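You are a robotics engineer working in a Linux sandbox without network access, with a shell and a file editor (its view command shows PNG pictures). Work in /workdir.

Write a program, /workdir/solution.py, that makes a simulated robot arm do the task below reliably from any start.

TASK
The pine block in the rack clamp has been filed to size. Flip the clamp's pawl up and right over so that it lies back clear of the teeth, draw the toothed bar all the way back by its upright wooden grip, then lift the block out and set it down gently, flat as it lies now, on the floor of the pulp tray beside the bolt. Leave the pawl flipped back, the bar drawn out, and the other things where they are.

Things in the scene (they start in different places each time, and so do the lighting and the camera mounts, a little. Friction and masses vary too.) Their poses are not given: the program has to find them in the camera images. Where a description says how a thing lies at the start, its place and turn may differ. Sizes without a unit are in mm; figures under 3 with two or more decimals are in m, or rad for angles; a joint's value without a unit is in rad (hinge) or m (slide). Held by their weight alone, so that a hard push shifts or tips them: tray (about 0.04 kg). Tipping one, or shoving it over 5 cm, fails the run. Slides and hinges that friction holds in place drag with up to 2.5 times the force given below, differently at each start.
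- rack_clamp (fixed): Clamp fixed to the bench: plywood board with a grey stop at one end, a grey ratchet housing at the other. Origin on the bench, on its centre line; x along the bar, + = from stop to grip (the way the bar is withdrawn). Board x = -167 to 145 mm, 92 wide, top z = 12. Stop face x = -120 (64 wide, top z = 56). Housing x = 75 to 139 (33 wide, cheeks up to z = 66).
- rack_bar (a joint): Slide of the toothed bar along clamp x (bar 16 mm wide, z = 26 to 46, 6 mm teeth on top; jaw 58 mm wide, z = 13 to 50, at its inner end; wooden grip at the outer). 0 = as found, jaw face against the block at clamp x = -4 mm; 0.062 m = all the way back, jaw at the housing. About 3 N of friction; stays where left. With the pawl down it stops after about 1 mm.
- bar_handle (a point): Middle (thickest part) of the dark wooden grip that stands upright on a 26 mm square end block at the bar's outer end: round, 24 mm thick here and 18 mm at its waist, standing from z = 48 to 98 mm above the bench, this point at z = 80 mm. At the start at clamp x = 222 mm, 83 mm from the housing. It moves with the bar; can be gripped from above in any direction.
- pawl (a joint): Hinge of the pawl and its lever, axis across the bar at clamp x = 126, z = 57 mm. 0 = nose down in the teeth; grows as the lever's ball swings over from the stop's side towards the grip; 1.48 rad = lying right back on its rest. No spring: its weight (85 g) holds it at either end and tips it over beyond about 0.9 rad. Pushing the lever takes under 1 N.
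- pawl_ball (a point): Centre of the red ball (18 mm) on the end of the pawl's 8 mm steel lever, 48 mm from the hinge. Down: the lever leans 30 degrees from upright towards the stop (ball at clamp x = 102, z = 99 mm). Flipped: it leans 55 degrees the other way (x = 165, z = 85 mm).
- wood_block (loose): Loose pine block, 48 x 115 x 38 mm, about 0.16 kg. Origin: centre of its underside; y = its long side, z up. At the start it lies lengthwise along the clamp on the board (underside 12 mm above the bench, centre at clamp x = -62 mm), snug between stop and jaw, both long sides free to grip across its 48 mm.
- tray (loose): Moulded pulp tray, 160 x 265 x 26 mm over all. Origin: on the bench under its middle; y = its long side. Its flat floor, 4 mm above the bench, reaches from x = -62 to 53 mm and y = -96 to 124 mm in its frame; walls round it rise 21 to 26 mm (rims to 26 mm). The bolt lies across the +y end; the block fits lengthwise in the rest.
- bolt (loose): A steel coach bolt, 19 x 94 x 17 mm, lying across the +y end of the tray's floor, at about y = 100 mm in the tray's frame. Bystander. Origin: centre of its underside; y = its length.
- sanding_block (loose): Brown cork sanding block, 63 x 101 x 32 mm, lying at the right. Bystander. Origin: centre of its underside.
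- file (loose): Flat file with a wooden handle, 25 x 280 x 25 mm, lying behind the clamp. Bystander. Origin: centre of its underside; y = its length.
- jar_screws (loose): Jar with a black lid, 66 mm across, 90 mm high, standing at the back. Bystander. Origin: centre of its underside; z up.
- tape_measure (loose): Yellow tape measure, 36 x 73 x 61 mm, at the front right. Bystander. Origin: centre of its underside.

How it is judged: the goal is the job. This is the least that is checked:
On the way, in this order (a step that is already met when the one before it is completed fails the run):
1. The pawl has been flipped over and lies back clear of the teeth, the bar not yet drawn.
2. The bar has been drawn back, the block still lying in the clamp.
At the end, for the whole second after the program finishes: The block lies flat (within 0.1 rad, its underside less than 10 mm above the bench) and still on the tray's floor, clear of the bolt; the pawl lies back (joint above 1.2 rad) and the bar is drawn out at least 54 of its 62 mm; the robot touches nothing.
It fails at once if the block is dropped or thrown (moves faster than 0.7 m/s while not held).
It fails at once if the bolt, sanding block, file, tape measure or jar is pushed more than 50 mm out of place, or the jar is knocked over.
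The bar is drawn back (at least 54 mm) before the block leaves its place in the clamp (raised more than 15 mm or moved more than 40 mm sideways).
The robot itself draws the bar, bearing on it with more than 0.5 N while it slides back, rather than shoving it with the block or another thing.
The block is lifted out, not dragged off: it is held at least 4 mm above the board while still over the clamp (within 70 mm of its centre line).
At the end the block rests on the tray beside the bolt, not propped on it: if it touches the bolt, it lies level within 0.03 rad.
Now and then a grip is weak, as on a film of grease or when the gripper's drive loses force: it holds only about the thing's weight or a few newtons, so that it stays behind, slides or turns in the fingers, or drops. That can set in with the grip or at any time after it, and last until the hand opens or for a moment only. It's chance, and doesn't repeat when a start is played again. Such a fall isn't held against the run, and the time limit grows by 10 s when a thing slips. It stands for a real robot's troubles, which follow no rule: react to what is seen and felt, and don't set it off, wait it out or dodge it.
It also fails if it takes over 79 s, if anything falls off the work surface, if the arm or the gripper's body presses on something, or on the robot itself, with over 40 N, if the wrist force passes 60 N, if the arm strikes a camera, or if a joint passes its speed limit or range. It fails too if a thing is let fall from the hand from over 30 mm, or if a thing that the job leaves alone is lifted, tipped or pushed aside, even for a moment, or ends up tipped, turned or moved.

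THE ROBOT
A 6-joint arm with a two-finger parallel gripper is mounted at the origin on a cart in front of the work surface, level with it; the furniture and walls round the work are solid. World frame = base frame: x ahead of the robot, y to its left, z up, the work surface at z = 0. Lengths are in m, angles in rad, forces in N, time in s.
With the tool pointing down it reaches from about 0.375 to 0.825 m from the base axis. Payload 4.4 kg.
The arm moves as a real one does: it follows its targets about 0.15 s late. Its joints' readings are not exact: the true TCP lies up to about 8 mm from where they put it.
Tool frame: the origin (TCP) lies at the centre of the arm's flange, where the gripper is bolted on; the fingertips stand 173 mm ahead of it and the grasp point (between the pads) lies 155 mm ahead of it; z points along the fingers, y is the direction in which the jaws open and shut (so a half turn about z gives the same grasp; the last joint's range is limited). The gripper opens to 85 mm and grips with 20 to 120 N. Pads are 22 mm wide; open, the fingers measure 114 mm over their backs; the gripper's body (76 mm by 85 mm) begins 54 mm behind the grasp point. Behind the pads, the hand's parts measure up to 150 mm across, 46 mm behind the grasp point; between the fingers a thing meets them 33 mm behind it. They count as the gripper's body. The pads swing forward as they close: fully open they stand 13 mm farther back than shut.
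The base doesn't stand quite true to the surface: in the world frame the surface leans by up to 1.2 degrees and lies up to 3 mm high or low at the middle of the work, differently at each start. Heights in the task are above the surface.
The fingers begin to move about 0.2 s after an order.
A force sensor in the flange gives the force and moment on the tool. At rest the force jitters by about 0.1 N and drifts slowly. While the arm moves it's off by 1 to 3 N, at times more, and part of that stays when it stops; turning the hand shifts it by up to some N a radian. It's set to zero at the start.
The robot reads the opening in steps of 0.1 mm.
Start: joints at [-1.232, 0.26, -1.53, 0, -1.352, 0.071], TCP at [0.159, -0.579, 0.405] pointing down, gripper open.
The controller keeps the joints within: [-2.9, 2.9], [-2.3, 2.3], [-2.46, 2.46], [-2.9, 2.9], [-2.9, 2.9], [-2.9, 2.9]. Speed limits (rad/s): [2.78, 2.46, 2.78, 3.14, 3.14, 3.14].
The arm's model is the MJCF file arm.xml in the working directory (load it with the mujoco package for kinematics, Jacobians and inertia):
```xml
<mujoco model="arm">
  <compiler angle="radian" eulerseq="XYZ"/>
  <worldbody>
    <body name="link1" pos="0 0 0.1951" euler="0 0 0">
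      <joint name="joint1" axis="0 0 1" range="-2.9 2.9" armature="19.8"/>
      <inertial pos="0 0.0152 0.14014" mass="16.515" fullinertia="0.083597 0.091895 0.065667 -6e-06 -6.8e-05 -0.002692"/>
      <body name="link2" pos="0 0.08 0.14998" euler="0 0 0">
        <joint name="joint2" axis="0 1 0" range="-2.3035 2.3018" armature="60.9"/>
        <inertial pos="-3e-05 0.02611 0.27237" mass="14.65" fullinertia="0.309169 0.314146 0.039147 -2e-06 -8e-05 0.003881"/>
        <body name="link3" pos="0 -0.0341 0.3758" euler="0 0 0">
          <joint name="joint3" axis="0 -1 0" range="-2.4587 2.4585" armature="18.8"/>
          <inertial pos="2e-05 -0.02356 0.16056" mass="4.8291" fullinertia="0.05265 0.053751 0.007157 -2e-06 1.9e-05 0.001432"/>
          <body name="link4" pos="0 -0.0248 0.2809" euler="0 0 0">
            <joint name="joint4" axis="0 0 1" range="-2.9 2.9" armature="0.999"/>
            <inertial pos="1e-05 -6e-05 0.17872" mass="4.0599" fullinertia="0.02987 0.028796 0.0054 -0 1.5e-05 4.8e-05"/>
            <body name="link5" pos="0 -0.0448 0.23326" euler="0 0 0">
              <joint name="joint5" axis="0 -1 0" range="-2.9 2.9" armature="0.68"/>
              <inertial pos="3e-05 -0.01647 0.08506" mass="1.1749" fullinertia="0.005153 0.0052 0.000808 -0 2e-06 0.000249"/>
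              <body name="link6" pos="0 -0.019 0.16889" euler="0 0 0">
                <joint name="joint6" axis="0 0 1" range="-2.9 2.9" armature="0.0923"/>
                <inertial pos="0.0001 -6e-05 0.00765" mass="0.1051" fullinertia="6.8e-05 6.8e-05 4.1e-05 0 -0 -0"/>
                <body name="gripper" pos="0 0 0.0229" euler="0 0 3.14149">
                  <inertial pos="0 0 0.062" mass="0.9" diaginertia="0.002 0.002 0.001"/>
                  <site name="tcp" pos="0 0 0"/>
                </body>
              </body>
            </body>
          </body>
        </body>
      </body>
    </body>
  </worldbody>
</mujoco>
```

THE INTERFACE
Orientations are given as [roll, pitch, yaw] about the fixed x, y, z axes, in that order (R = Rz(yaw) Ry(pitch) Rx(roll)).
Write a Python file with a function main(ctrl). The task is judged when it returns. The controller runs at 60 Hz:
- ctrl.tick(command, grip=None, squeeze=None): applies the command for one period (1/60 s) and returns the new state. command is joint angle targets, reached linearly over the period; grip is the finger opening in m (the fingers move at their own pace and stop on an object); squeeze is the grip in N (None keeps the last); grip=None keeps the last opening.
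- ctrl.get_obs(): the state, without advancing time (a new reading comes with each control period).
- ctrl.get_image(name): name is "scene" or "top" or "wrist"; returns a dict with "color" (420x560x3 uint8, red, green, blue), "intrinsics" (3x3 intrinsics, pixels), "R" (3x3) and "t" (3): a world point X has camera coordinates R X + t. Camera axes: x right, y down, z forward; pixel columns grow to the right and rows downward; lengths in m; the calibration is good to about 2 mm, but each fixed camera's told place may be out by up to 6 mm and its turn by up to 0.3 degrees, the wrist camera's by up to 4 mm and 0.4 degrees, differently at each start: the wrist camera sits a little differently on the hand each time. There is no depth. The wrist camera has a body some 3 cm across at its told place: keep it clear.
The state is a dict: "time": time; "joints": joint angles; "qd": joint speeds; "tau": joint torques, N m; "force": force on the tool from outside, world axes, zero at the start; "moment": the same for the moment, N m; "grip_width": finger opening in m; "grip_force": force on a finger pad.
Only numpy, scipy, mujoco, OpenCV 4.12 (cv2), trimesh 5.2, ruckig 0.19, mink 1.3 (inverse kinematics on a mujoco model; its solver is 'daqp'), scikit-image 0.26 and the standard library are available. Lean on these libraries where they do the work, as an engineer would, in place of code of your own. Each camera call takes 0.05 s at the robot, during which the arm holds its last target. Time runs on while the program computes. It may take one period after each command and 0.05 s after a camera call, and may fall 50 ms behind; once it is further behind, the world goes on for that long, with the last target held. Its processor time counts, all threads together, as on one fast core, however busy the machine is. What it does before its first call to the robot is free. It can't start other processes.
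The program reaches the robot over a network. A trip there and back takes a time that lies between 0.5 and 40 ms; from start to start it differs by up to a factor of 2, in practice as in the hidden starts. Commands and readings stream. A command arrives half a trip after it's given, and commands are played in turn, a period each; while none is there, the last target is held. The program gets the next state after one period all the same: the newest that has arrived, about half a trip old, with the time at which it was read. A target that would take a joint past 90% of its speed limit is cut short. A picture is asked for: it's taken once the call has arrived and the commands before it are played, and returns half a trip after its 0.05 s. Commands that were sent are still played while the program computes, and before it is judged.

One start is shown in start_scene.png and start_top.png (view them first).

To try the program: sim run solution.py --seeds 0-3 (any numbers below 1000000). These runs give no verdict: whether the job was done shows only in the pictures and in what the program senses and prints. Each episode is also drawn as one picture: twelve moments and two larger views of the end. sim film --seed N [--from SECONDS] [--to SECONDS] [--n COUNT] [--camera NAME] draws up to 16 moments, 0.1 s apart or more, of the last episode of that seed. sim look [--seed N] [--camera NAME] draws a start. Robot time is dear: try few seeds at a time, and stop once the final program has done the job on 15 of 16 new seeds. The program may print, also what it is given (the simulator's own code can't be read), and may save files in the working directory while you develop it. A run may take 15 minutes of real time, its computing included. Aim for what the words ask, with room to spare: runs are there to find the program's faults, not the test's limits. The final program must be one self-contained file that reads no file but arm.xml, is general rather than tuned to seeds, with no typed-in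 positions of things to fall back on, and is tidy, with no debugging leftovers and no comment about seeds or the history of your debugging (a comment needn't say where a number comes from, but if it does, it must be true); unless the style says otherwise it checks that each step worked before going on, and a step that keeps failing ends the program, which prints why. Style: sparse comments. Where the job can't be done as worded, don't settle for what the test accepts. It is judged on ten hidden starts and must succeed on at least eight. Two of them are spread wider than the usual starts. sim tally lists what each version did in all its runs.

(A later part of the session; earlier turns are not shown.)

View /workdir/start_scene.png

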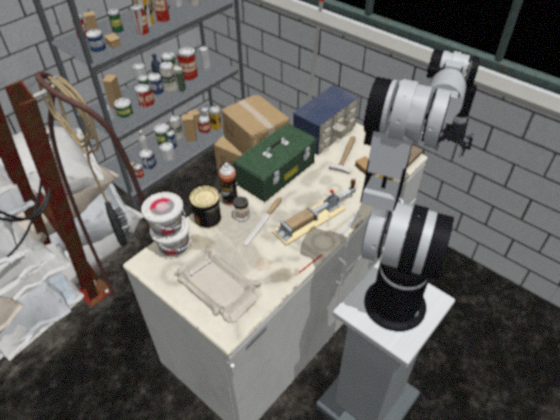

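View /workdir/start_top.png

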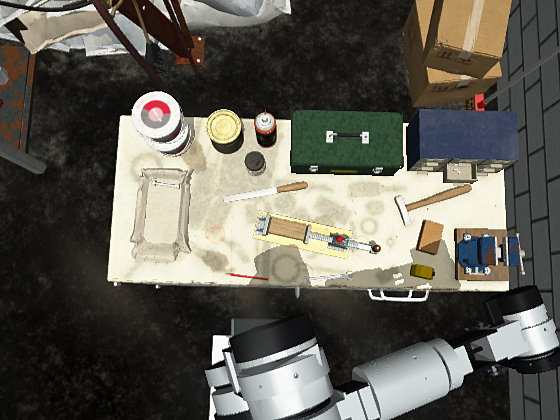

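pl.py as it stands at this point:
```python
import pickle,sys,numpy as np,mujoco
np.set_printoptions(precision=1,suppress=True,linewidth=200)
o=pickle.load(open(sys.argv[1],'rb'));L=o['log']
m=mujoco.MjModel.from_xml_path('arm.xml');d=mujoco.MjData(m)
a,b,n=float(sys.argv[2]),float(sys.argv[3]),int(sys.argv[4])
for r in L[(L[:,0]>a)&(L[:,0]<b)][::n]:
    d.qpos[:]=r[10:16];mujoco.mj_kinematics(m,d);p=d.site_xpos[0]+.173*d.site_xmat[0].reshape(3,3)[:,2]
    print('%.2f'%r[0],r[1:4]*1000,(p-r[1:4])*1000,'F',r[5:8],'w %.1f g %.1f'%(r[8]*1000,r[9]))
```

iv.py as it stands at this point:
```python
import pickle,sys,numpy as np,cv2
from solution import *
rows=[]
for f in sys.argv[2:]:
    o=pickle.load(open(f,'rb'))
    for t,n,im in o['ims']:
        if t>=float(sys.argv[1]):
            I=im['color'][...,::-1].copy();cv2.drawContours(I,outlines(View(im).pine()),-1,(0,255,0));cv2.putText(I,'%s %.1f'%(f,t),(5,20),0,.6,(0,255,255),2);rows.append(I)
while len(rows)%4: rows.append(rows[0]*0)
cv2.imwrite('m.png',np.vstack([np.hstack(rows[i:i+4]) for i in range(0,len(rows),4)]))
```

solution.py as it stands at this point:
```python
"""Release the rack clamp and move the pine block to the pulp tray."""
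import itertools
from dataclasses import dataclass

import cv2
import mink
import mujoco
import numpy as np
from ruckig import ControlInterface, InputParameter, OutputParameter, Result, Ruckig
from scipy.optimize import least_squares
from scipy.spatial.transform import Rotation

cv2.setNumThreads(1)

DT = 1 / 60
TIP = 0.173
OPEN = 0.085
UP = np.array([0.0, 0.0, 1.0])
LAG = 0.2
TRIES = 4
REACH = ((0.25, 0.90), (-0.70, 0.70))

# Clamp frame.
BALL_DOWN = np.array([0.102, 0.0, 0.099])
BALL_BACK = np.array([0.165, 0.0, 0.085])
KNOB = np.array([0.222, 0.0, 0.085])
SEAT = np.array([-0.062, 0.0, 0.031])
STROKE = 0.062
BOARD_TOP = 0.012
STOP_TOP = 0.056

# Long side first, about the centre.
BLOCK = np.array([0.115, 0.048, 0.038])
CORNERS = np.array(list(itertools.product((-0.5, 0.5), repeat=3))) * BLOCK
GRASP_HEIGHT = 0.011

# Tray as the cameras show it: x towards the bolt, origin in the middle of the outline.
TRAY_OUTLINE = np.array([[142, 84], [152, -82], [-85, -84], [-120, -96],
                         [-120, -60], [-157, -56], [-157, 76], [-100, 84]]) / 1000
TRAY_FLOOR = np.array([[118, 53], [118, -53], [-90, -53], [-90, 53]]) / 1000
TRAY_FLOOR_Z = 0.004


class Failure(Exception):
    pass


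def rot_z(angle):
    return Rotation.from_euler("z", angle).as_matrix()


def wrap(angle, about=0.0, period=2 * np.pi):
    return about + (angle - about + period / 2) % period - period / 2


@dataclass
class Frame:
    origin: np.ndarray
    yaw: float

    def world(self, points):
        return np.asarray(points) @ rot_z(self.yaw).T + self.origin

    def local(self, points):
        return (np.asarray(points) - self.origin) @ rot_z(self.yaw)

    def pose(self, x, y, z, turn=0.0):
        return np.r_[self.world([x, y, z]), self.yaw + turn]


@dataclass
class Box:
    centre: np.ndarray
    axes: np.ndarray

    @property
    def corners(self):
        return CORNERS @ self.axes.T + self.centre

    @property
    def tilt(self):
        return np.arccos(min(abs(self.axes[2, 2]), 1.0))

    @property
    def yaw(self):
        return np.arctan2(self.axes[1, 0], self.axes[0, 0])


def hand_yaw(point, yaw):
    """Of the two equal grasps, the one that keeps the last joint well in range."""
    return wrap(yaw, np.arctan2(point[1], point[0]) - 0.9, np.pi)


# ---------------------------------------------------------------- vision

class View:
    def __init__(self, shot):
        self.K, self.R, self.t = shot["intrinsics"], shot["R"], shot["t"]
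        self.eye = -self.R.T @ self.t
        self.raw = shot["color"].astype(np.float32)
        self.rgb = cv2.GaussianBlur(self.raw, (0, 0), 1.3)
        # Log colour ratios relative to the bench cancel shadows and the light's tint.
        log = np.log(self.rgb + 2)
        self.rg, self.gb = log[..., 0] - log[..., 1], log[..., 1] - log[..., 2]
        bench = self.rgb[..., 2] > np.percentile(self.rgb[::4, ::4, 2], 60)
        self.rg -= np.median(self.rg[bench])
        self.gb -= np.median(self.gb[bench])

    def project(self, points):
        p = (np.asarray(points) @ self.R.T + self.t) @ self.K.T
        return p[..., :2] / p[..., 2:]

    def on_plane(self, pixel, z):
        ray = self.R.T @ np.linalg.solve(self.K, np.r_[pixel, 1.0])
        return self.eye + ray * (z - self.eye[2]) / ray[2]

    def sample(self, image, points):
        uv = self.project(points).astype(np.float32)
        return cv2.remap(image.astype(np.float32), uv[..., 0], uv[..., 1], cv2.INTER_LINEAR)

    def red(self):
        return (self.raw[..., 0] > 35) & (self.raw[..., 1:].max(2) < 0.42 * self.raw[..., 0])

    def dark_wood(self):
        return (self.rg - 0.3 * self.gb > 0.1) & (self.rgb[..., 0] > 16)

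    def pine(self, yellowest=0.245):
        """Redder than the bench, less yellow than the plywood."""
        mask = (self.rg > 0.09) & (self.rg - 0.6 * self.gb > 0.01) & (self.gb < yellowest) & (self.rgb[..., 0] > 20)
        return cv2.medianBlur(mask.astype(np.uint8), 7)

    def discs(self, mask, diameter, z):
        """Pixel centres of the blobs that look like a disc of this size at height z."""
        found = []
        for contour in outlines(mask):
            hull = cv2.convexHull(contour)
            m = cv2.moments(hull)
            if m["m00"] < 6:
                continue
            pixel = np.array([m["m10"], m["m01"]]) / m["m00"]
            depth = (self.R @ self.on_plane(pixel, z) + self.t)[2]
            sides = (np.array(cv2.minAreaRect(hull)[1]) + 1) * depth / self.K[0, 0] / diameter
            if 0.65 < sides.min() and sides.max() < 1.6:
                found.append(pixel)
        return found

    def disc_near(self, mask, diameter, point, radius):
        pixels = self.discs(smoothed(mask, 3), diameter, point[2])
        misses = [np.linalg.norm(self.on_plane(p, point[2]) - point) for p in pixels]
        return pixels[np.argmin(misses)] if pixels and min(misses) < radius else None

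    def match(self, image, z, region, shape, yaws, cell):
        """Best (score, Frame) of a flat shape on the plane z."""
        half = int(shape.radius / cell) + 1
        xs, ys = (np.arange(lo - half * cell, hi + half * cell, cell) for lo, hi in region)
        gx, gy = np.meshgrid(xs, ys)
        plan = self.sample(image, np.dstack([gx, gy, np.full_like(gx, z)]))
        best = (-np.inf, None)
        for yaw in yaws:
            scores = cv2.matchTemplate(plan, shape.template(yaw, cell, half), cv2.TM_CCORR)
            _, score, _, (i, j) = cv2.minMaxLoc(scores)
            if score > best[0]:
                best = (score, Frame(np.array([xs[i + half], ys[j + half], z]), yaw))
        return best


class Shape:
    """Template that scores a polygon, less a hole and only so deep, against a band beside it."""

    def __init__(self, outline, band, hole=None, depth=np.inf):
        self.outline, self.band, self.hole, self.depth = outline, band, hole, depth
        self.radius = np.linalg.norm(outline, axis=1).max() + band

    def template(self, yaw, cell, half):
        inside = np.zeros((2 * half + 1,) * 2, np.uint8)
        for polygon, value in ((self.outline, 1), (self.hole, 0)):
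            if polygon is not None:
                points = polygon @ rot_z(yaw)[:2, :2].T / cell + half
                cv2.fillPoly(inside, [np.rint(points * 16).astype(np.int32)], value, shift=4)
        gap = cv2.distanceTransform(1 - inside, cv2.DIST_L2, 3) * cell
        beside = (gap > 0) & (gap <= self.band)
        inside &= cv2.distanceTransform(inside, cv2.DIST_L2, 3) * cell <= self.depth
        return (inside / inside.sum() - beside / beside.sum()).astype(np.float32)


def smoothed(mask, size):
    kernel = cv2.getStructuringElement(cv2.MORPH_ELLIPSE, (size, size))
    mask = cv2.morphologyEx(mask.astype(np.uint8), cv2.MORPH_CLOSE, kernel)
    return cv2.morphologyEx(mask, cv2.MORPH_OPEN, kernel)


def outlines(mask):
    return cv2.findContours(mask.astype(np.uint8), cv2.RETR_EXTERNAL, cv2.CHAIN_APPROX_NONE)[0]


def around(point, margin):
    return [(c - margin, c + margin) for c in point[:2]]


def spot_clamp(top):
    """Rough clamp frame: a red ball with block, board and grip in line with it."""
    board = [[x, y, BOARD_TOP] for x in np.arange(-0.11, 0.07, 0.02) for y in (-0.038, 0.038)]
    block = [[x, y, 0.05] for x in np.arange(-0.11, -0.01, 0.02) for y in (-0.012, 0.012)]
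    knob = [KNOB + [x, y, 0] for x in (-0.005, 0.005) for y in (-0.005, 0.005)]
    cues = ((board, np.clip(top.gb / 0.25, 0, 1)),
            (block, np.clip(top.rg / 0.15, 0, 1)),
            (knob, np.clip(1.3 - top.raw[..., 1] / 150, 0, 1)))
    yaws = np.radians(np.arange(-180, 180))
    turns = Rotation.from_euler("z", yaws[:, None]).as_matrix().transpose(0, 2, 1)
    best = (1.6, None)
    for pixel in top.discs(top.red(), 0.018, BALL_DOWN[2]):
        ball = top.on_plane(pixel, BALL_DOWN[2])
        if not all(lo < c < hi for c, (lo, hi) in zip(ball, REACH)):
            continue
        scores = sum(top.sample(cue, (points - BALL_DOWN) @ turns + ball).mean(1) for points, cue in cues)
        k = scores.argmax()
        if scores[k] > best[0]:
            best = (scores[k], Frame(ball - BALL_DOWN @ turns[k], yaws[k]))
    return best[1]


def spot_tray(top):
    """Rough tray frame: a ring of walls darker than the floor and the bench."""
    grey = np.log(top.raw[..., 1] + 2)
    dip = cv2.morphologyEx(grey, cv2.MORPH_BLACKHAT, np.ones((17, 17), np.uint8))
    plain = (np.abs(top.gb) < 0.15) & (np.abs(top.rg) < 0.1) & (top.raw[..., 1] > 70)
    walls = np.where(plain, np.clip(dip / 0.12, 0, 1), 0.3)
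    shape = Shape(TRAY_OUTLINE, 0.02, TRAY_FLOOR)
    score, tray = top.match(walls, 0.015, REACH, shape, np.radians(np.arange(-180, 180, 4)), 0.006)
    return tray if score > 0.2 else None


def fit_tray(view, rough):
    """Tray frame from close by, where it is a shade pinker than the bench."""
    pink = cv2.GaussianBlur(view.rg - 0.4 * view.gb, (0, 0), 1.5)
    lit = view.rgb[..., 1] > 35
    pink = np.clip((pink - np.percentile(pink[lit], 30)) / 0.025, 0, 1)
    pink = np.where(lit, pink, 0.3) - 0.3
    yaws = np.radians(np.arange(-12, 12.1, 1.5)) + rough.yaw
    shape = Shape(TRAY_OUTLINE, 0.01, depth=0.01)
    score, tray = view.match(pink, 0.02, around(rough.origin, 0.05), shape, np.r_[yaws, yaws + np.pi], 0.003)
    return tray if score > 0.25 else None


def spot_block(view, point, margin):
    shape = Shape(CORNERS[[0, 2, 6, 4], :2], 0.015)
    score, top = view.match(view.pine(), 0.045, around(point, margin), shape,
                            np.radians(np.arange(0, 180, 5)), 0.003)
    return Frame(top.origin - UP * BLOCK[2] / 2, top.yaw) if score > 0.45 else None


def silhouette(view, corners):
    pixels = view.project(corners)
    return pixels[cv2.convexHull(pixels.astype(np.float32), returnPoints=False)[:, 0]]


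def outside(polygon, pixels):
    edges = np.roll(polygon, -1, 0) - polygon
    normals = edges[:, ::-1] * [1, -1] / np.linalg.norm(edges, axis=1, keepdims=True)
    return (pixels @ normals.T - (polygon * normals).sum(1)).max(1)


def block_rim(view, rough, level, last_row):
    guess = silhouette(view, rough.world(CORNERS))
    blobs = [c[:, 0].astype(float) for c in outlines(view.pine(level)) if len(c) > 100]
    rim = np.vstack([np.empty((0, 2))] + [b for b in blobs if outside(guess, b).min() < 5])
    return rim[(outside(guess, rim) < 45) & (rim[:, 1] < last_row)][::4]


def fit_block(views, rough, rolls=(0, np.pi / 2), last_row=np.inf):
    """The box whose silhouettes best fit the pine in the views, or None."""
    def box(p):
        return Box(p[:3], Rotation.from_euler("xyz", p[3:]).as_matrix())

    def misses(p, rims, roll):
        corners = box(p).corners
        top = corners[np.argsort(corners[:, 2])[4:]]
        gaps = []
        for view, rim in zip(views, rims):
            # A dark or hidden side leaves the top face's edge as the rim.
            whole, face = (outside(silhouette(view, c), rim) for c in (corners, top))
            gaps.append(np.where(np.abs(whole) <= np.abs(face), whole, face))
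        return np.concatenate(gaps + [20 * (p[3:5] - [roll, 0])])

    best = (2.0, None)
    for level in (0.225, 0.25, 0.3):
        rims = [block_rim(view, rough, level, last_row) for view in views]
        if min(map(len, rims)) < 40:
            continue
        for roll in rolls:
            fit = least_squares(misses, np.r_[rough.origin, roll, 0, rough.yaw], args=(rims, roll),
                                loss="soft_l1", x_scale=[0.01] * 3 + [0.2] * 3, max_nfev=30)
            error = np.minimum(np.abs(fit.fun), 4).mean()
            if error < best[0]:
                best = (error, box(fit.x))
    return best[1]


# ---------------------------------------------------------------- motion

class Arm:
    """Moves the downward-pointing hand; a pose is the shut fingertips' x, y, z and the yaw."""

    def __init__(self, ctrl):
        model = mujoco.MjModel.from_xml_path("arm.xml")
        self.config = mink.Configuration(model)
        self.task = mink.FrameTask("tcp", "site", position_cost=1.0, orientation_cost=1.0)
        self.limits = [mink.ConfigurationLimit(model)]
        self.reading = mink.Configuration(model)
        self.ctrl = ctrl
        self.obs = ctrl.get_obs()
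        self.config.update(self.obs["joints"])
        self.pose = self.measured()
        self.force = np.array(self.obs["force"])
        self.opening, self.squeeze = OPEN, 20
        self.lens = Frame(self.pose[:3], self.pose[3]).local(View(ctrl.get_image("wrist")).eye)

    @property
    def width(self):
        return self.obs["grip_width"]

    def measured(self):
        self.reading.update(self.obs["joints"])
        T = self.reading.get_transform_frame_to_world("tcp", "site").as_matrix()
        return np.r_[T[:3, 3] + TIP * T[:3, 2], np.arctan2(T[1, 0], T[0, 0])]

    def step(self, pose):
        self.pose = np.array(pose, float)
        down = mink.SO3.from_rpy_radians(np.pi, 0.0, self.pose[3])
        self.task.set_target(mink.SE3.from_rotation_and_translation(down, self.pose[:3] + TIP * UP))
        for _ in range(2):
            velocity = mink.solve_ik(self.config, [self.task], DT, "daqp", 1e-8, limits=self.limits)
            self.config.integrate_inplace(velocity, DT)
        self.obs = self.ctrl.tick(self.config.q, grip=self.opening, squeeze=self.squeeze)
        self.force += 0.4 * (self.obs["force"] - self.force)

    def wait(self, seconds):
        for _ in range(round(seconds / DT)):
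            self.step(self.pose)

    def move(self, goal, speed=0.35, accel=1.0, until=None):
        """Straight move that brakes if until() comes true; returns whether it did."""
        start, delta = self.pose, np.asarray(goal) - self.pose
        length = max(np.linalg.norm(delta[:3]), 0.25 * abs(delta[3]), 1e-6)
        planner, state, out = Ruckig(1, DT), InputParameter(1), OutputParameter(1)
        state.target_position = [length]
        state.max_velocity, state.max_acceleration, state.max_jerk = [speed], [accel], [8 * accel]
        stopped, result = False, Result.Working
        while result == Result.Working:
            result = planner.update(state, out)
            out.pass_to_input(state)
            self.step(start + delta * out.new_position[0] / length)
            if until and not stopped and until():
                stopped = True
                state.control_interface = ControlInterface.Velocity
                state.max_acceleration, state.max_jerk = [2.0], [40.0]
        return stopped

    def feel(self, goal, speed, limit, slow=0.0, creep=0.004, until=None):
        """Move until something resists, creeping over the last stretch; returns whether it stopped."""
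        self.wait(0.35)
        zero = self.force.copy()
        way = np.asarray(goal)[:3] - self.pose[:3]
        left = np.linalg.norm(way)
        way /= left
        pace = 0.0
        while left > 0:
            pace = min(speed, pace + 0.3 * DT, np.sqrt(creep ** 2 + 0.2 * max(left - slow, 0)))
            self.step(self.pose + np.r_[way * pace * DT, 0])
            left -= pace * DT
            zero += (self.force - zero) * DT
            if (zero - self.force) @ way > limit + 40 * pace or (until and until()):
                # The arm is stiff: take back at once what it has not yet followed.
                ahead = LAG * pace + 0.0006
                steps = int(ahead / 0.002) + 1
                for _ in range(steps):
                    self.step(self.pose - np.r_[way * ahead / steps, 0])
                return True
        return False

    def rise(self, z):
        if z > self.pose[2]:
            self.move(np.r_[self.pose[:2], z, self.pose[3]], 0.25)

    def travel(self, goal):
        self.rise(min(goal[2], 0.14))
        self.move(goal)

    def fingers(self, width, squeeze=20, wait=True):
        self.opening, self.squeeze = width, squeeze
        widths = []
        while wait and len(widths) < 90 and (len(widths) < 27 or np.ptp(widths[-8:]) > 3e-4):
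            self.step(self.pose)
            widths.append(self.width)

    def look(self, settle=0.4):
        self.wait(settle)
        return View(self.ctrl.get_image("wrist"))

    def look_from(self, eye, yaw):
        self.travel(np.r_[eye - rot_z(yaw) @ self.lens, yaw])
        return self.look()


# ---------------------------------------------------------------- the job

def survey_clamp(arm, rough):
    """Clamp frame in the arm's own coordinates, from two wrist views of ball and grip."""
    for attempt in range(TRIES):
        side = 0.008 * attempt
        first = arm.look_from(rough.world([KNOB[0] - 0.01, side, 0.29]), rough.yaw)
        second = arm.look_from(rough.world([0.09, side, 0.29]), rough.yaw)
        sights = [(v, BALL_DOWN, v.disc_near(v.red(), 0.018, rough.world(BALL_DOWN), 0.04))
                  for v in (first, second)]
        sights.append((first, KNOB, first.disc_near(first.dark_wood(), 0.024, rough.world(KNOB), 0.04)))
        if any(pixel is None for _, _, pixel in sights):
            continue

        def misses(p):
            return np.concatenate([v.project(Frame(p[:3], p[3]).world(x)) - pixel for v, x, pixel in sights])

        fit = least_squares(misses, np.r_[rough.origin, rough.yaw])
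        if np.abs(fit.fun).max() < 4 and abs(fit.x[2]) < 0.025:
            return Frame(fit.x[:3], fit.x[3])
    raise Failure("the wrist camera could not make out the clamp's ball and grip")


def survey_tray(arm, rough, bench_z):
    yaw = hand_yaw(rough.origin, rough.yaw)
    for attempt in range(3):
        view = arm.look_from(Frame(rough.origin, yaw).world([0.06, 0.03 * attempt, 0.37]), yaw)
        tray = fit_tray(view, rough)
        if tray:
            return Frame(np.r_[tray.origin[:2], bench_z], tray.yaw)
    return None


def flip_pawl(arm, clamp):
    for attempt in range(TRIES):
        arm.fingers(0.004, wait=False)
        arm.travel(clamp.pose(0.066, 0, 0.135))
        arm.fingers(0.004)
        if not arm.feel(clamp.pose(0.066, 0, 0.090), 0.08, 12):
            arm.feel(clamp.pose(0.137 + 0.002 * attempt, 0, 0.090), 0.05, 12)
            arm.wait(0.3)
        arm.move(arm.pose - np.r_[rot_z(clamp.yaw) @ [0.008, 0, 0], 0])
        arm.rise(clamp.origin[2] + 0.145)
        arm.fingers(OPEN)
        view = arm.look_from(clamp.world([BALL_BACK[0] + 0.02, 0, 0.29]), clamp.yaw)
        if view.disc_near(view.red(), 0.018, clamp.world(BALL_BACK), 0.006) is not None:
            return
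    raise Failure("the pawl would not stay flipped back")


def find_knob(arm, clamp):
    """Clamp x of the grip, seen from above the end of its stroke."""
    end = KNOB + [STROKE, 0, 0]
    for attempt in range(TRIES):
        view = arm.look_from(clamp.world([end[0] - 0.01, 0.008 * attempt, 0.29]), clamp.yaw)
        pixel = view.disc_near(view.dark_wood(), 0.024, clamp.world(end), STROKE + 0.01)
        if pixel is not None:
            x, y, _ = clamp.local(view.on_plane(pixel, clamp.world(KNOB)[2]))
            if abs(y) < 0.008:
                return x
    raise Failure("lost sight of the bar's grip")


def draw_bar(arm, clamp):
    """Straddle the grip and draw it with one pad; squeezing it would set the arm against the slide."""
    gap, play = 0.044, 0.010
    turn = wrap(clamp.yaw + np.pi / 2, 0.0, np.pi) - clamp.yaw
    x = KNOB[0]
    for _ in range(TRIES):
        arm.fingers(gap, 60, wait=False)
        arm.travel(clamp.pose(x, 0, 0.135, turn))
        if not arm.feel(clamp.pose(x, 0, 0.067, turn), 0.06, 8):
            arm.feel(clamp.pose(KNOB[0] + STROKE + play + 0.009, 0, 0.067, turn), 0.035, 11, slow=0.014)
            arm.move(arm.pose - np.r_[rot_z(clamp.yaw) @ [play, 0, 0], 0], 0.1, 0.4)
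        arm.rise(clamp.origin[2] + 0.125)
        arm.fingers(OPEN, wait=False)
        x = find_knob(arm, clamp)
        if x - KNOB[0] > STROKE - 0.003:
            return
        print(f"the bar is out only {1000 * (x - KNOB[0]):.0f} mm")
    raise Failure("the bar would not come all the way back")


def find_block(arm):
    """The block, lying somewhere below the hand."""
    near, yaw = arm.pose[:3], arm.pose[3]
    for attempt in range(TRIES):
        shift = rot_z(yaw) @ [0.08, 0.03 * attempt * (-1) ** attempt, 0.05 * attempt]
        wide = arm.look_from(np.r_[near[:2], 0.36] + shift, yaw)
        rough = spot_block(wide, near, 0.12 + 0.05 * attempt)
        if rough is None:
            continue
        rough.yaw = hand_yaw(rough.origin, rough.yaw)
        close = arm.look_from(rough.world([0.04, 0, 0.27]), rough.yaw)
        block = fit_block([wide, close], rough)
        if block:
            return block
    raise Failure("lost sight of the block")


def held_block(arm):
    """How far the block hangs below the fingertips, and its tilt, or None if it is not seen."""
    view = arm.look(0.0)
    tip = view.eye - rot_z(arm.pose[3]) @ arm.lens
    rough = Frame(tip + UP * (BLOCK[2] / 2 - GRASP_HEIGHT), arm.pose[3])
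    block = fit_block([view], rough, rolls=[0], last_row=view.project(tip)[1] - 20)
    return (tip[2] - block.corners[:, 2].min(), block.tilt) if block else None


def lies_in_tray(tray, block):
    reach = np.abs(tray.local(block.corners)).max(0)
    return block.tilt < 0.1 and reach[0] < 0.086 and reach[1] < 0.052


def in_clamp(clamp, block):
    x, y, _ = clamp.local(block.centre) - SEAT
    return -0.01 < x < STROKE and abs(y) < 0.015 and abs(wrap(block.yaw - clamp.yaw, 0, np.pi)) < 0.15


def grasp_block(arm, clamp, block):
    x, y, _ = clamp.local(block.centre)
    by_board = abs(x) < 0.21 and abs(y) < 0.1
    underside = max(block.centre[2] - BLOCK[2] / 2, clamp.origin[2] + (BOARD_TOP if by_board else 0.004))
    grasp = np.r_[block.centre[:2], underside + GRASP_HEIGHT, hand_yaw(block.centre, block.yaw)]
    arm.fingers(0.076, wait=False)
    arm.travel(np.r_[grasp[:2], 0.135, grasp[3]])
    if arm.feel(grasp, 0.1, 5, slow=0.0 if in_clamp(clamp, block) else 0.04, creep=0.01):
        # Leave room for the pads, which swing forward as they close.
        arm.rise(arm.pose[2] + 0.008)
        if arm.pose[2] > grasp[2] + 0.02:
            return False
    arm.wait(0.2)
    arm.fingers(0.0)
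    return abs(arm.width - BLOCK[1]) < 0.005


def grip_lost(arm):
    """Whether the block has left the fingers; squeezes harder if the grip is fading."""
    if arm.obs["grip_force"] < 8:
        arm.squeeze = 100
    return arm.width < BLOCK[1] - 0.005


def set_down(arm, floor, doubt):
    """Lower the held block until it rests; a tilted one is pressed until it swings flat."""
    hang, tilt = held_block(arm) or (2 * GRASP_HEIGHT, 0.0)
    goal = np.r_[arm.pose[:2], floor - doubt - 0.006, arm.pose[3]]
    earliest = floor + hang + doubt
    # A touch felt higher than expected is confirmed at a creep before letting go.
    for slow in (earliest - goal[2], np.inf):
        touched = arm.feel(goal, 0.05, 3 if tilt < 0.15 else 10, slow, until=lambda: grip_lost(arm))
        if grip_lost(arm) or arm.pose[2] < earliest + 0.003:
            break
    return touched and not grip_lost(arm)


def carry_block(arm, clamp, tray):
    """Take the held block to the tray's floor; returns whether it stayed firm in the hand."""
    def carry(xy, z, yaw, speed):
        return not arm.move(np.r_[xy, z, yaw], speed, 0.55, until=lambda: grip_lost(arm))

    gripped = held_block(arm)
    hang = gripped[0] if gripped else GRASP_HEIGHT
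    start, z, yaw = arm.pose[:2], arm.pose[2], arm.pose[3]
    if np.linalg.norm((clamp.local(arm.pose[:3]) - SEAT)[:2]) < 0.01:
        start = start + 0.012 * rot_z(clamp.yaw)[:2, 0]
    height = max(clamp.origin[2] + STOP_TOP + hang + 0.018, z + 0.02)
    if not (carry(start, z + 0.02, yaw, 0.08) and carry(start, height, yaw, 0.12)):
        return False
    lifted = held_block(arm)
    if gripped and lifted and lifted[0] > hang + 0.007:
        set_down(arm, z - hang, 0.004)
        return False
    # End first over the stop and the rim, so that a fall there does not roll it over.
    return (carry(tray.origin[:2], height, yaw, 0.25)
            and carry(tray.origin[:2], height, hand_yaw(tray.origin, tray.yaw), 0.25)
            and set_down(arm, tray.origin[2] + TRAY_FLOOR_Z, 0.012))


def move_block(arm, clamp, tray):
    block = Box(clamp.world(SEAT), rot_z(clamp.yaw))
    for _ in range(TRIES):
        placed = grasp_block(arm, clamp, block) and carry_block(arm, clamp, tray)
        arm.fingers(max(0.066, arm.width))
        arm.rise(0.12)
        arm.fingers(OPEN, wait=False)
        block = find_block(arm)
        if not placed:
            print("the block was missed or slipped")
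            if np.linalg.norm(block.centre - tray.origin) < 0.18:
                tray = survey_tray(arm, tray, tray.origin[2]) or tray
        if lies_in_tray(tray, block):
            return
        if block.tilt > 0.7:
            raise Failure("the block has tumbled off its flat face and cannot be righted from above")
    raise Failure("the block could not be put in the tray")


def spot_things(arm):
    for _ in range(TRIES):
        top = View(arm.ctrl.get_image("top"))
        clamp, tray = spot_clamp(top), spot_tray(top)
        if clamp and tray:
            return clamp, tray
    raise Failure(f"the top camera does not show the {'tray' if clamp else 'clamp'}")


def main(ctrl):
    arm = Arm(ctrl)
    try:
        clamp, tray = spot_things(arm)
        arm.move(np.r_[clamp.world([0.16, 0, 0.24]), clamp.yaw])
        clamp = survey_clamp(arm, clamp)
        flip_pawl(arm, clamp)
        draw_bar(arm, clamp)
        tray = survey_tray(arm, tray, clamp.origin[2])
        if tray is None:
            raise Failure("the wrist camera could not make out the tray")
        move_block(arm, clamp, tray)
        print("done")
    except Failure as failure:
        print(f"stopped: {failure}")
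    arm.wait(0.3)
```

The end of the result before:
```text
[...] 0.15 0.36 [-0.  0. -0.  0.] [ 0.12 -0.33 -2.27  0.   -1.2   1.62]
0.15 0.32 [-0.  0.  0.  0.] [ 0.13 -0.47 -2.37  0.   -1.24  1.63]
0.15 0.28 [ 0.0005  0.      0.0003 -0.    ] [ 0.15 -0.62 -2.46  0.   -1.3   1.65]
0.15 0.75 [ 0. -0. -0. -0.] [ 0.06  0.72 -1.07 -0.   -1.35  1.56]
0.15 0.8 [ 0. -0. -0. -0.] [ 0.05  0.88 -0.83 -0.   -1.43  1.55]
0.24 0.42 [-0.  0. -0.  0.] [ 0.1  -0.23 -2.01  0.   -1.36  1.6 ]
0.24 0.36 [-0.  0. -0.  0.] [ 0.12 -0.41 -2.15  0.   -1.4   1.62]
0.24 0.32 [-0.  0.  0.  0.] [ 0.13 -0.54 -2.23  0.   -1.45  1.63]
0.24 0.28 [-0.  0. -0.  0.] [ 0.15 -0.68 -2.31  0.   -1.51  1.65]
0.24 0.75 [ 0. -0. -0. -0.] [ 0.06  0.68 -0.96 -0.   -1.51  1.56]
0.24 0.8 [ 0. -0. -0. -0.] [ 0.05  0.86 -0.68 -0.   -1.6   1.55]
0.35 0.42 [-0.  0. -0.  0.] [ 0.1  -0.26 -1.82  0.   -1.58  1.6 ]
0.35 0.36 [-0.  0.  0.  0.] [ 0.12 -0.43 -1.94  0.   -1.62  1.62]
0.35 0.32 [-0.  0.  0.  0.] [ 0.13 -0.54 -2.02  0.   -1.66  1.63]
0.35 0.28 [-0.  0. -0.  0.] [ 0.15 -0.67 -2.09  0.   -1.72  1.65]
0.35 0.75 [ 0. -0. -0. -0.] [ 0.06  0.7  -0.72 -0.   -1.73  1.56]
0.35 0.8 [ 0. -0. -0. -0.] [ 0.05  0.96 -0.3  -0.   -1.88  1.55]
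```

```bash
cd /workdir; python - <<'E'
s=open('solution.py').read()
def rep(a,b):
    global s
    assert a in s,a
    s=s.replace(a,b)
rep("[20 * (p[3:5] - [roll, 0])]","[(p[3:5] - [roll, 0]) * [200, 80]]")
rep("block.tilt < 0.1 and","block.tilt < 0.2 and")
rep("def lies_in_tray(tray, block):\n",'def lies_in_tray(tray, block):\n    """Wholly on the flat floor, short of the bolt."""\n')
open('solution.py','w').write(s)
E
python t3.py
```

```text
d/r_28108.pkl Frame(origin=array([0.512, 0.273, 0.02 ]), yaw=np.float64(0.0)) 0.4 top (array([0.502, 0.272, 0.015]), np.float64(-3.141592653589793))
   [0.0136 0.0129] [0.9, 0.3, 0.4]
   [0.0136 0.0084] [0.5, 0.4, 0.4]
   [0.0125 0.0112] [0.4, 0.5, 0.5]
  F 0.91 [0.5088 0.2762 0.0229] [0.0001 0.013  0.0009] [0.3, 1.0, 0.3, 1.0, 0.3, 1.0] 0.1 clampz 0.0058
d/r_41212.pkl Frame(origin=array([0.533, 0.339, 0.02 ]), yaw=np.float64(0.12217304763960307)) 0.49 top (array([0.532, 0.338, 0.015]), np.float64(0.06981317007977318))
   [0.0081 0.0376] [1.1, 0.8, 2.7]
   [0.0075 0.0081] [0.6, 0.5, 2.8]
   [0.0085 0.0109] [0.8, 0.6, 2.2]
   [0.0081 0.0291] [0.8, 0.5, 0.5]
  F 0.85 [0.4818 0.0806 0.0346] [ 0.0007 -0.088   1.2838] [1.5, 1.7, 0.8, 2.0, 2.6, 2.7] 0.15 clampz 0.004
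  F 0.88 [0.4817 0.0808 0.034 ] [ 0.0003 -0.1097  1.2849] [1.2, 1.4, 0.8, 1.4, 3.2, 2.8] 0.15 clampz 0.004
  F 0.93 [0.5321 0.3397 0.0304] [-0.0001  0.0085  0.1188] [0.7, 1.7, 0.5, 1.5, 0.5, 1.5] 0.12 clampz 0.004
d/r_47949.pkl Frame(origin=array([0.5  , 0.372, 0.02 ]), yaw=np.float64(0.16580627893946132)) 0.48 top (array([0.502, 0.368, 0.015]), np.float64(0.13962634015954636))
   [0.0128 0.014 ] [1.0, 0.5, 1.3]
   [0.0124 0.0183] [1.1, 0.8, 2.2]
   [0.0104 0.019 ] [0.7, 0.5, 0.4]
  F 0.92 [0.4973 0.3695 0.029 ] [-0.0001  0.0362  0.1656] [2.0, 2.8, 0.5, 1.0, 0.5, 1.0] 0.14 clampz 0.0097
d/r_86695.pkl Frame(origin=array([0.5  , 0.312, 0.02 ]), yaw=np.float64(-0.08726646259971647)) 0.41 top (array([0.496, 0.308, 0.015]), np.float64(-0.13962634015954636))
   [0.0098 0.0121] [0.9, 0.7, 1.1]
   [0.0099 0.0366] [1.0, 0.8, 1.8]
   [0.0076 0.0118] [1.2, 0.8, 0.8]
  F 0.88 [0.4969 0.3103 0.0261] [-0.0004  0.0049  3.0558] [2.4, 2.7, 0.3, 1.4, 0.3, 1.4] 0.13 clampz -0.0023
d/r_90461.pkl Frame(origin=array([0.488, 0.405, 0.02 ]), yaw=np.float64(-0.061086523819801536)) 0.41 top (array([0.49 , 0.398, 0.015]), np.float64(-0.13962634015954636))
   [0.0102 0.0026] [0.5, 0.2, 0.4]
   [0.0135 0.0034] [0.9, 0.4, 3.1]
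   [0.0167 0.1721] [0.7, 0.5, 0.5]
   [0.0162 0.181 ] [0.8, 0.5, 0.5]
   [0.0161 0.1635] [0.9, 0.5, 0.5]
  F 0.92 [0.4695 0.2968 0.0358] [-0.0209 -0.2491  1.8015] [2.4, 2.3, 0.7, 1.0, 0.7, 1.0] 0.14 clampz 0.0042
  F 0.91 [0.487  0.4048 0.0261] [0.     0.0131 3.0757] [1.4, 2.5, 0.4, 1.7, 0.4, 1.7] 0.12 clampz 0.0042
0.8649278879165649 (array([-0.0575,  0.01  ,  0.0341]), np.float64(0.046859260068955265)) [0.6, 1.1, 0.5, 1.0, 0.5, 1.0]
0.8156920671463013 (array([-0.0727,  0.0091,  0.036 ]), np.float64(0.07940072774880488)) [2.0, 1.8, 0.8, 1.2, 3.0, 3.0]
0.861029863357544 (array([-0.0694, -0.0036,  0.0297]), np.float64(0.08293795980384885)) [1.0, 1.0, 0.7, 1.0, 0.7, 1.0]
```

```bash
cd /workdir; python - <<'E'
s=open('solution.py').read()
def rep(a,b):
    global s
    assert a in s,a
    s=s.replace(a,b)
rep('''        placed = grasp_block''','''        tumbled = block.tilt > 0.7
        placed = grasp_block''')
rep("        if block.tilt > 0.7:\n","        if tumbled and block.tilt > 0.7:\n")
open('solution.py','w').write(s)
E
cat > fault.py <<'E'

_ot=_Rec.tick
def _ft(s,q,grip=None,squeeze=None):
    st=s.__dict__.setdefault('st',0)
    if st==0 and any(e[0]=='grasp_block' for e in s.ev): s.st=1; s.p0=s.arm.pose.copy()
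    if s.st==1 and np.linalg.norm((s.arm.pose-s.p0)[:2])>=DIST: s.st=2; s.t0=s.t; print('inject',s.t)
    if s.st==2:
        if s.t>s.t0+DUR: s.st=3
        else: grip=0.0488
    return _ot(s,q,grip,squeeze)
_Rec.tick=_ft
E
(cat solution.py tail.py fault.py; echo "DIST,DUR=0,0.42") > fa.py
(cat solution.py tail.py fault.py; echo "DIST,DUR=0.02,0.17") > fb.py
sim run fa.py --seeds 20; sim run fb.py --seeds 25
```

```text
seed 20: ran (62.23 s, 0.12 s of it while the program computed)
  peaks (forces smoothed over 0.04 s; joint_speed as a share of its limit): {'wrist_N': 24.26, 'joint_speed': 0.5}
  printed:
    1.9-4.4 survey_clamp (([ 0.4932, -0.1142,  0.0082]), (-1.5562788967222878))
    21.4-23.8 find_knob 0.2849835584461867
    23.8-26.6 survey_tray (([0.479 , 0.336 , 0.0082]), (-0.10471975511965978))
    26.6-31.0 grasp_block True
    31.0-31.0 held_block ((0.016600351000269725), (0.002901268447661963))
    inject 31.0417
    32.4-32.4 held_block ((0.03326326206418542), (0.0051877120146668135))
    32.4-32.4 held_block ((0.03479758371502947), (0.004145371992279419))
    32.4-36.0 set_down True
    31.0-36.0 carry_block False
    37.2-39.9 find_block (([ 0.4924, -0.053 ,  0.0342]), ([ 0.0004,  0.0278, -1.5576]))
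    the block was missed or slipped
    39.9-43.3 grasp_block True
    43.3-43.3 held_block ((0.018861488543585932), (0.006496284996088211))
    44.7-44.7 held_block ((0.01751687838559829), (0.004415960704043506))
    49.0-49.0 held_block ((0.016901905935343242), (0.016233750371822175))
    49.0-56.5 set_down True
    43.3-56.5 carry_block True
    57.8-60.5 find_block (([0.4789, 0.3363, 0.0175]), ([ 0.0002,  0.0269, -0.1021]))
    done
    d/r_13953.pkl
seed 20 drawn, picture: /workdir/pics/film_16_20.png
1 run
seed 25: ran (66.28 s, 0.11 s of it while the program computed)
  peaks (forces smoothed over 0.04 s; joint_speed as a share of its limit): {'wrist_N': 20.58, 'joint_speed': 0.5}
  printed:
    2.2-4.7 survey_clamp (([0.5497, 0.005 , 0.0051]), (-1.6319207615875586))
    22.2-24.6 find_knob 0.284947480354032
    24.6-27.2 survey_tray (([0.53  , 0.363 , 0.0051]), (0.13962634015954611))
    27.2-31.7 grasp_block True
    31.7-31.7 held_block ((0.011660830452985254), (0.021959176150751852))
    33.0-33.0 held_block None
    inject 33.4833
    37.3-37.3 held_block ((0.025738917287584984), (0.1491507286053996))
    37.3-41.1 set_down True
    31.7-41.1 carry_block True
    42.3-45.0 find_block (([0.5715, 0.3716, 0.0221]), ([0.0001, 0.019 , 0.1565]))
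    45.0-52.1 grasp_block True
    52.1-52.1 held_block ((0.015242213532115405), (0.024638088516677554))
    53.5-53.5 held_block ((0.014930090635062093), (0.011748439347402165))
    54.6-54.6 held_block ((0.014861798085814573), (0.015948480283393945))
    54.6-60.5 set_down True
    52.1-60.5 carry_block True
    61.8-64.5 find_block (([0.53  , 0.3658, 0.0219]), ([0.0001, 0.0249, 0.1454]))
    done
    d/r_54878.pkl
seed 25 drawn, picture: /workdir/pics/film_17_25.png
1 run
```

```bash
cd /workdir; python pl.py d/r_54878.pkl 33.3 34.6 3;python pl.py d/r_54878.pkl 39.5 42 6; python iv.py 26 d/r_54878.pkl; python pl.py d/r_13953.pkl 56 57 4
```

View /workdir/m.png

```text
33.32 [552.2  63.3  90.8] [ 2.1 -8.1  3. ] F [-0.4  0.2 -1.8] w 47.6 g 21.1
33.37 [551.8  68.6  90.8] [  2.1 -12.9   2.2] F [-0.5 -0.6 -1.6] w 47.6 g 21.1
33.42 [551.3  75.4  90.8] [  1.9 -17.6   1.3] F [-0.2 -0.8 -1.7] w 47.6 g 21.1
33.47 [550.7  83.5  90.8] [  1.6 -21.8   0.4] F [ 0.5 -1.2 -1.2] w 47.6 g 21.1
33.52 [550.   93.   90.8] [  1.2 -25.7  -0.4] F [-0.2 -1.  -1.2] w 47.6 g 21.1
33.57 [549.2 103.8  90.8] [  1.  -29.3  -1. ] F [ 0.2 -0.8 -1.3] w 47.6 g 21.1
33.62 [548.3 115.7  90.8] [  1.2 -32.4  -1. ] F [-0.5 -0.8 -1.2] w 47.6 g 21.1
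33.67 [547.4 128.1  90.8] [  1.6 -34.8  -0.8] F [-0.1 -0.7 -1.9] w 47.6 g 21.1
33.72 [546.5 140.6  90.8] [  2.  -36.2  -0.4] F [-0.8 -0.4  1.6] w 48.6 g 0.0
33.77 [545.5 153.   90.8] [  2.2 -36.9  -0. ] F [ 0.2 -0.4  0.8] w 48.8 g 0.0
33.82 [544.6 165.5  90.8] [  2.4 -37.2   0.2] F [-0.1  0.9 -0.4] w 48.8 g 0.0
33.87 [543.7 177.9  90.8] [  2.4 -37.2   0.4] F [ 0.6 -2.6  1. ] w 48.8 g 1.2
33.92 [542.8 190.4  90.8] [  2.3 -37.5   0.5] F [ -1.6 -20.1  15.4] w 46.5 g 100.6
33.97 [541.8 202.9  90.8] [  2.  -37.8   0.7] F [  0.1 -10.1  13.6] w 46.5 g 101.2
34.02 [540.9 215.3  90.8] [  2.2 -37.9   0.8] F [  4.1 -12.1  12.3] w 46.5 g 101.6
34.07 [540.  227.8  90.8] [  2.3 -37.8   0.9] F [ 1.2 -7.  12.3] w 46.5 g 101.9
34.12 [539.1 240.3  90.8] [  2.3 -37.7   0.9] F [-2.1 -6.8  9.1] w 46.5 g 101.7
34.17 [538.2 252.7  90.8] [  2.3 -37.7   0.9] F [-0.7 -6.5 12.1] w 46.5 g 102.0
34.22 [537.2 265.2  90.8] [  2.1 -37.6   0.8] F [ 0.9 -6.5  8.7] w 46.5 g 101.8
34.27 [536.3 277.7  90.8] [  2.1 -37.4   0.6] F [ 1.5 -1.8  5.4] w 46.5 g 101.6
34.32 [535.4 290.1  90.8] [  2.1 -37.2   0.4] F [ 0.8 -0.6 -0.5] w 46.5 g 102.6
34.37 [534.5 302.5  90.8] [  1.8 -37.2   0.2] F [-0.6 -0.2 -1.4] w 46.5 g 102.6
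34.42 [533.6 314.4  90.8] [  1.5 -36.7  -0.1] F [-0.6 -0.6 -1.8] w 46.5 g 102.6
34.47 [532.8 325.2  90.8] [  1.2 -35.1  -0.2] F [-1.2 -0.5 -3. ] w 46.5 g 102.6
34.52 [532.1 334.6  90.8] [  1.  -32.4  -0.3] F [ 0.1  0.1 -1.5] w 46.5 g 102.6
34.57 [531.5 342.7  90.8] [  0.8 -28.8  -0.4] F [-0.2  0.2 -1.5] w 46.5 g 102.6
39.51 [530.  363.   44.1] [ 0.  -0.   0.6] F [ 0.5 -0.1 -1.2] w 46.5 g 102.6
39.61 [530.  363.   43.7] [-0.1 -0.1  0.3] F [ 0.5 -0.2 -1.4] w 46.5 g 102.6
39.71 [530.  363.   43.3] [-0.  -0.1  0.4] F [ 0.4 -0.1 -1. ] w 46.5 g 102.6
39.81 [530.  363.   42.9] [ 0.1 -0.   0.6] F [ 0.5 -0.3 -1. ] w 46.5 g 102.6
39.91 [530.  363.   42.5] [0.1 0.  0.7] F [ 0.4 -0.1 -1.1] w 46.5 g 102.6
40.01 [530.  363.   42.1] [0.1 0.  0.7] F [ 0.5  0.  -1. ] w 46.5 g 102.6
40.11 [530.  363.   41.7] [ 0.1 -0.   0.7] F [ 0.6 -0.2 -1.2] w 46.5 g 102.6
40.21 [530.  363.   41.3] [ 0.  -0.   0.6] F [ 0.6 -0.1 -1. ] w 46.5 g 102.6
40.31 [530.  363.   40.9] [ 0.  -0.   0.6] F [ 0.  -0.2 -1. ] w 46.5 g 102.6
40.41 [530.  363.   40.5] [ 0.  -0.   0.6] F [ 0.6 -0.1 -0.8] w 46.5 g 102.6
40.51 [530.  363.   40.1] [ 0.1 -0.   0.6] F [ 0.5 -0.3 -1.2] w 46.5 g 102.6
40.61 [530.  363.   39.7] [ 0.1 -0.   0.6] F [ 0.4  0.  -1.2] w 46.5 g 102.6
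40.71 [530.  363.   39.3] [ 0.1 -0.   0.6] F [ 0.6 -0.2 -1.1] w 46.5 g 102.6
40.81 [530.  363.   38.9] [ 0.1 -0.   0.6] F [ 0.3 -0.  -1.2] w 46.5 g 102.6
40.91 [530.  363.   38.5] [ 0.  -0.   0.6] F [ 0.2 -0.  -1.4] w 46.5 g 102.6
41.01 [530.  363.   38.1] [0.1 0.  0.7] F [ 0.  -0.3  1. ] w 46.5 g 102.6
41.11 [530.  363.   37.7] [0.2 0.1 0.8] F [-0.7 -0.5  2.7] w 46.5 g 102.7
41.21 [530.  363.   39.1] [ 0.2  0.1 -0.7] F [-0.7 -0.5  3.8] w 46.5 g 102.8
41.31 [530.  363.   39.1] [ 0.2  0.1 -0.8] F [-0.9 -0.2  4.2] w 46.5 g 102.8
41.41 [530.  363.   39.1] [ 0.2  0.1 -0.8] F [ 0.7 -0.1  0.4] w 56.0 g 0.0
41.51 [530.  363.   39.1] [ 0.2  0.1 -0.8] F [ 0.5 -0.3  0.4] w 65.9 g 0.0
41.61 [530.  363.   39.1] [ 0.2  0.1 -0.8] F [ 0.4 -0.   0.6] w 66.0 g 0.0
41.71 [530.  363.   39.9] [ 0.2  0.1 -1.6] F [0.4 0.1 0.5] w 66.0 g 0.0
41.81 [530.  363.   47.1] [ 0.2  0.1 -8.7] F [ 0.6 -0.   0.1] w 66.0 g 0.0
41.91 [530.  363.   63.9] [ -1.3  -1.1 -24.8] F [ 0.8  0.  -0.3] w 66.0 g 0.0
56.01 [479.  336.   20.7] [-0.2  0.2  0.6] F [-4.3 -5.2 -1. ] w 47.7 g 21.0
56.08 [479.  336.   20.5] [-0.2  0.2  0.6] F [-4.8 -5.3 -1.2] w 47.7 g 21.0
56.14 [479.  336.   20.2] [-0.2  0.2  0.6] F [-4.6 -5.  -1.2] w 47.7 g 21.0
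56.21 [479.  336.   19.9] [-0.2  0.2  0.6] F [-4.6 -4.8 -1. ] w 47.7 g 21.0
56.27 [479.  336.   19.7] [-0.2  0.2  0.6] F [-5.  -5.3 -1.1] w 47.7 g 21.0
56.34 [479.  336.   19.4] [-0.2  0.2  0.6] F [-4.7 -5.  -0.9] w 47.7 g 21.1
56.41 [479.  336.   19.1] [-0.2  0.2  0.6] F [-5.1 -5.   0. ] w 47.7 g 21.1
56.48 [479.  336.   18.9] [-0.2  0.2  0.6] F [-6.6 -5.4  4.5] w 47.7 g 21.3
56.54 [479.  336.   20.3] [-0.2  0.3 -0.8] F [-7.6 -3.4 13.3] w 47.7 g 21.6
56.61 [479.  336.   20.3] [-0.2  0.3 -0.8] F [-7.8 -3.4 13.1] w 47.7 g 21.6
56.67 [479.  336.   20.3] [-0.2  0.3 -0.8] F [-7.7 -3.6 13.2] w 47.7 g 21.6
56.74 [479.  336.   20.3] [-0.2  0.2 -0.9] F [-4.7 -5.2  0.8] w 52.4 g 0.0
56.81 [479.  336.   20.3] [-0.2  0.2 -0.9] F [-4.4 -4.9  0.2] w 62.0 g 0.0
56.88 [479.  336.   20.3] [-0.2  0.2 -0.9] F [-5.  -5.   0.4] w 66.0 g 0.0
56.94 [479.  336.   20.3] [-0.2  0.2 -0.9] F [-4.8 -4.9 -0. ] w 66.0 g 0.0
```

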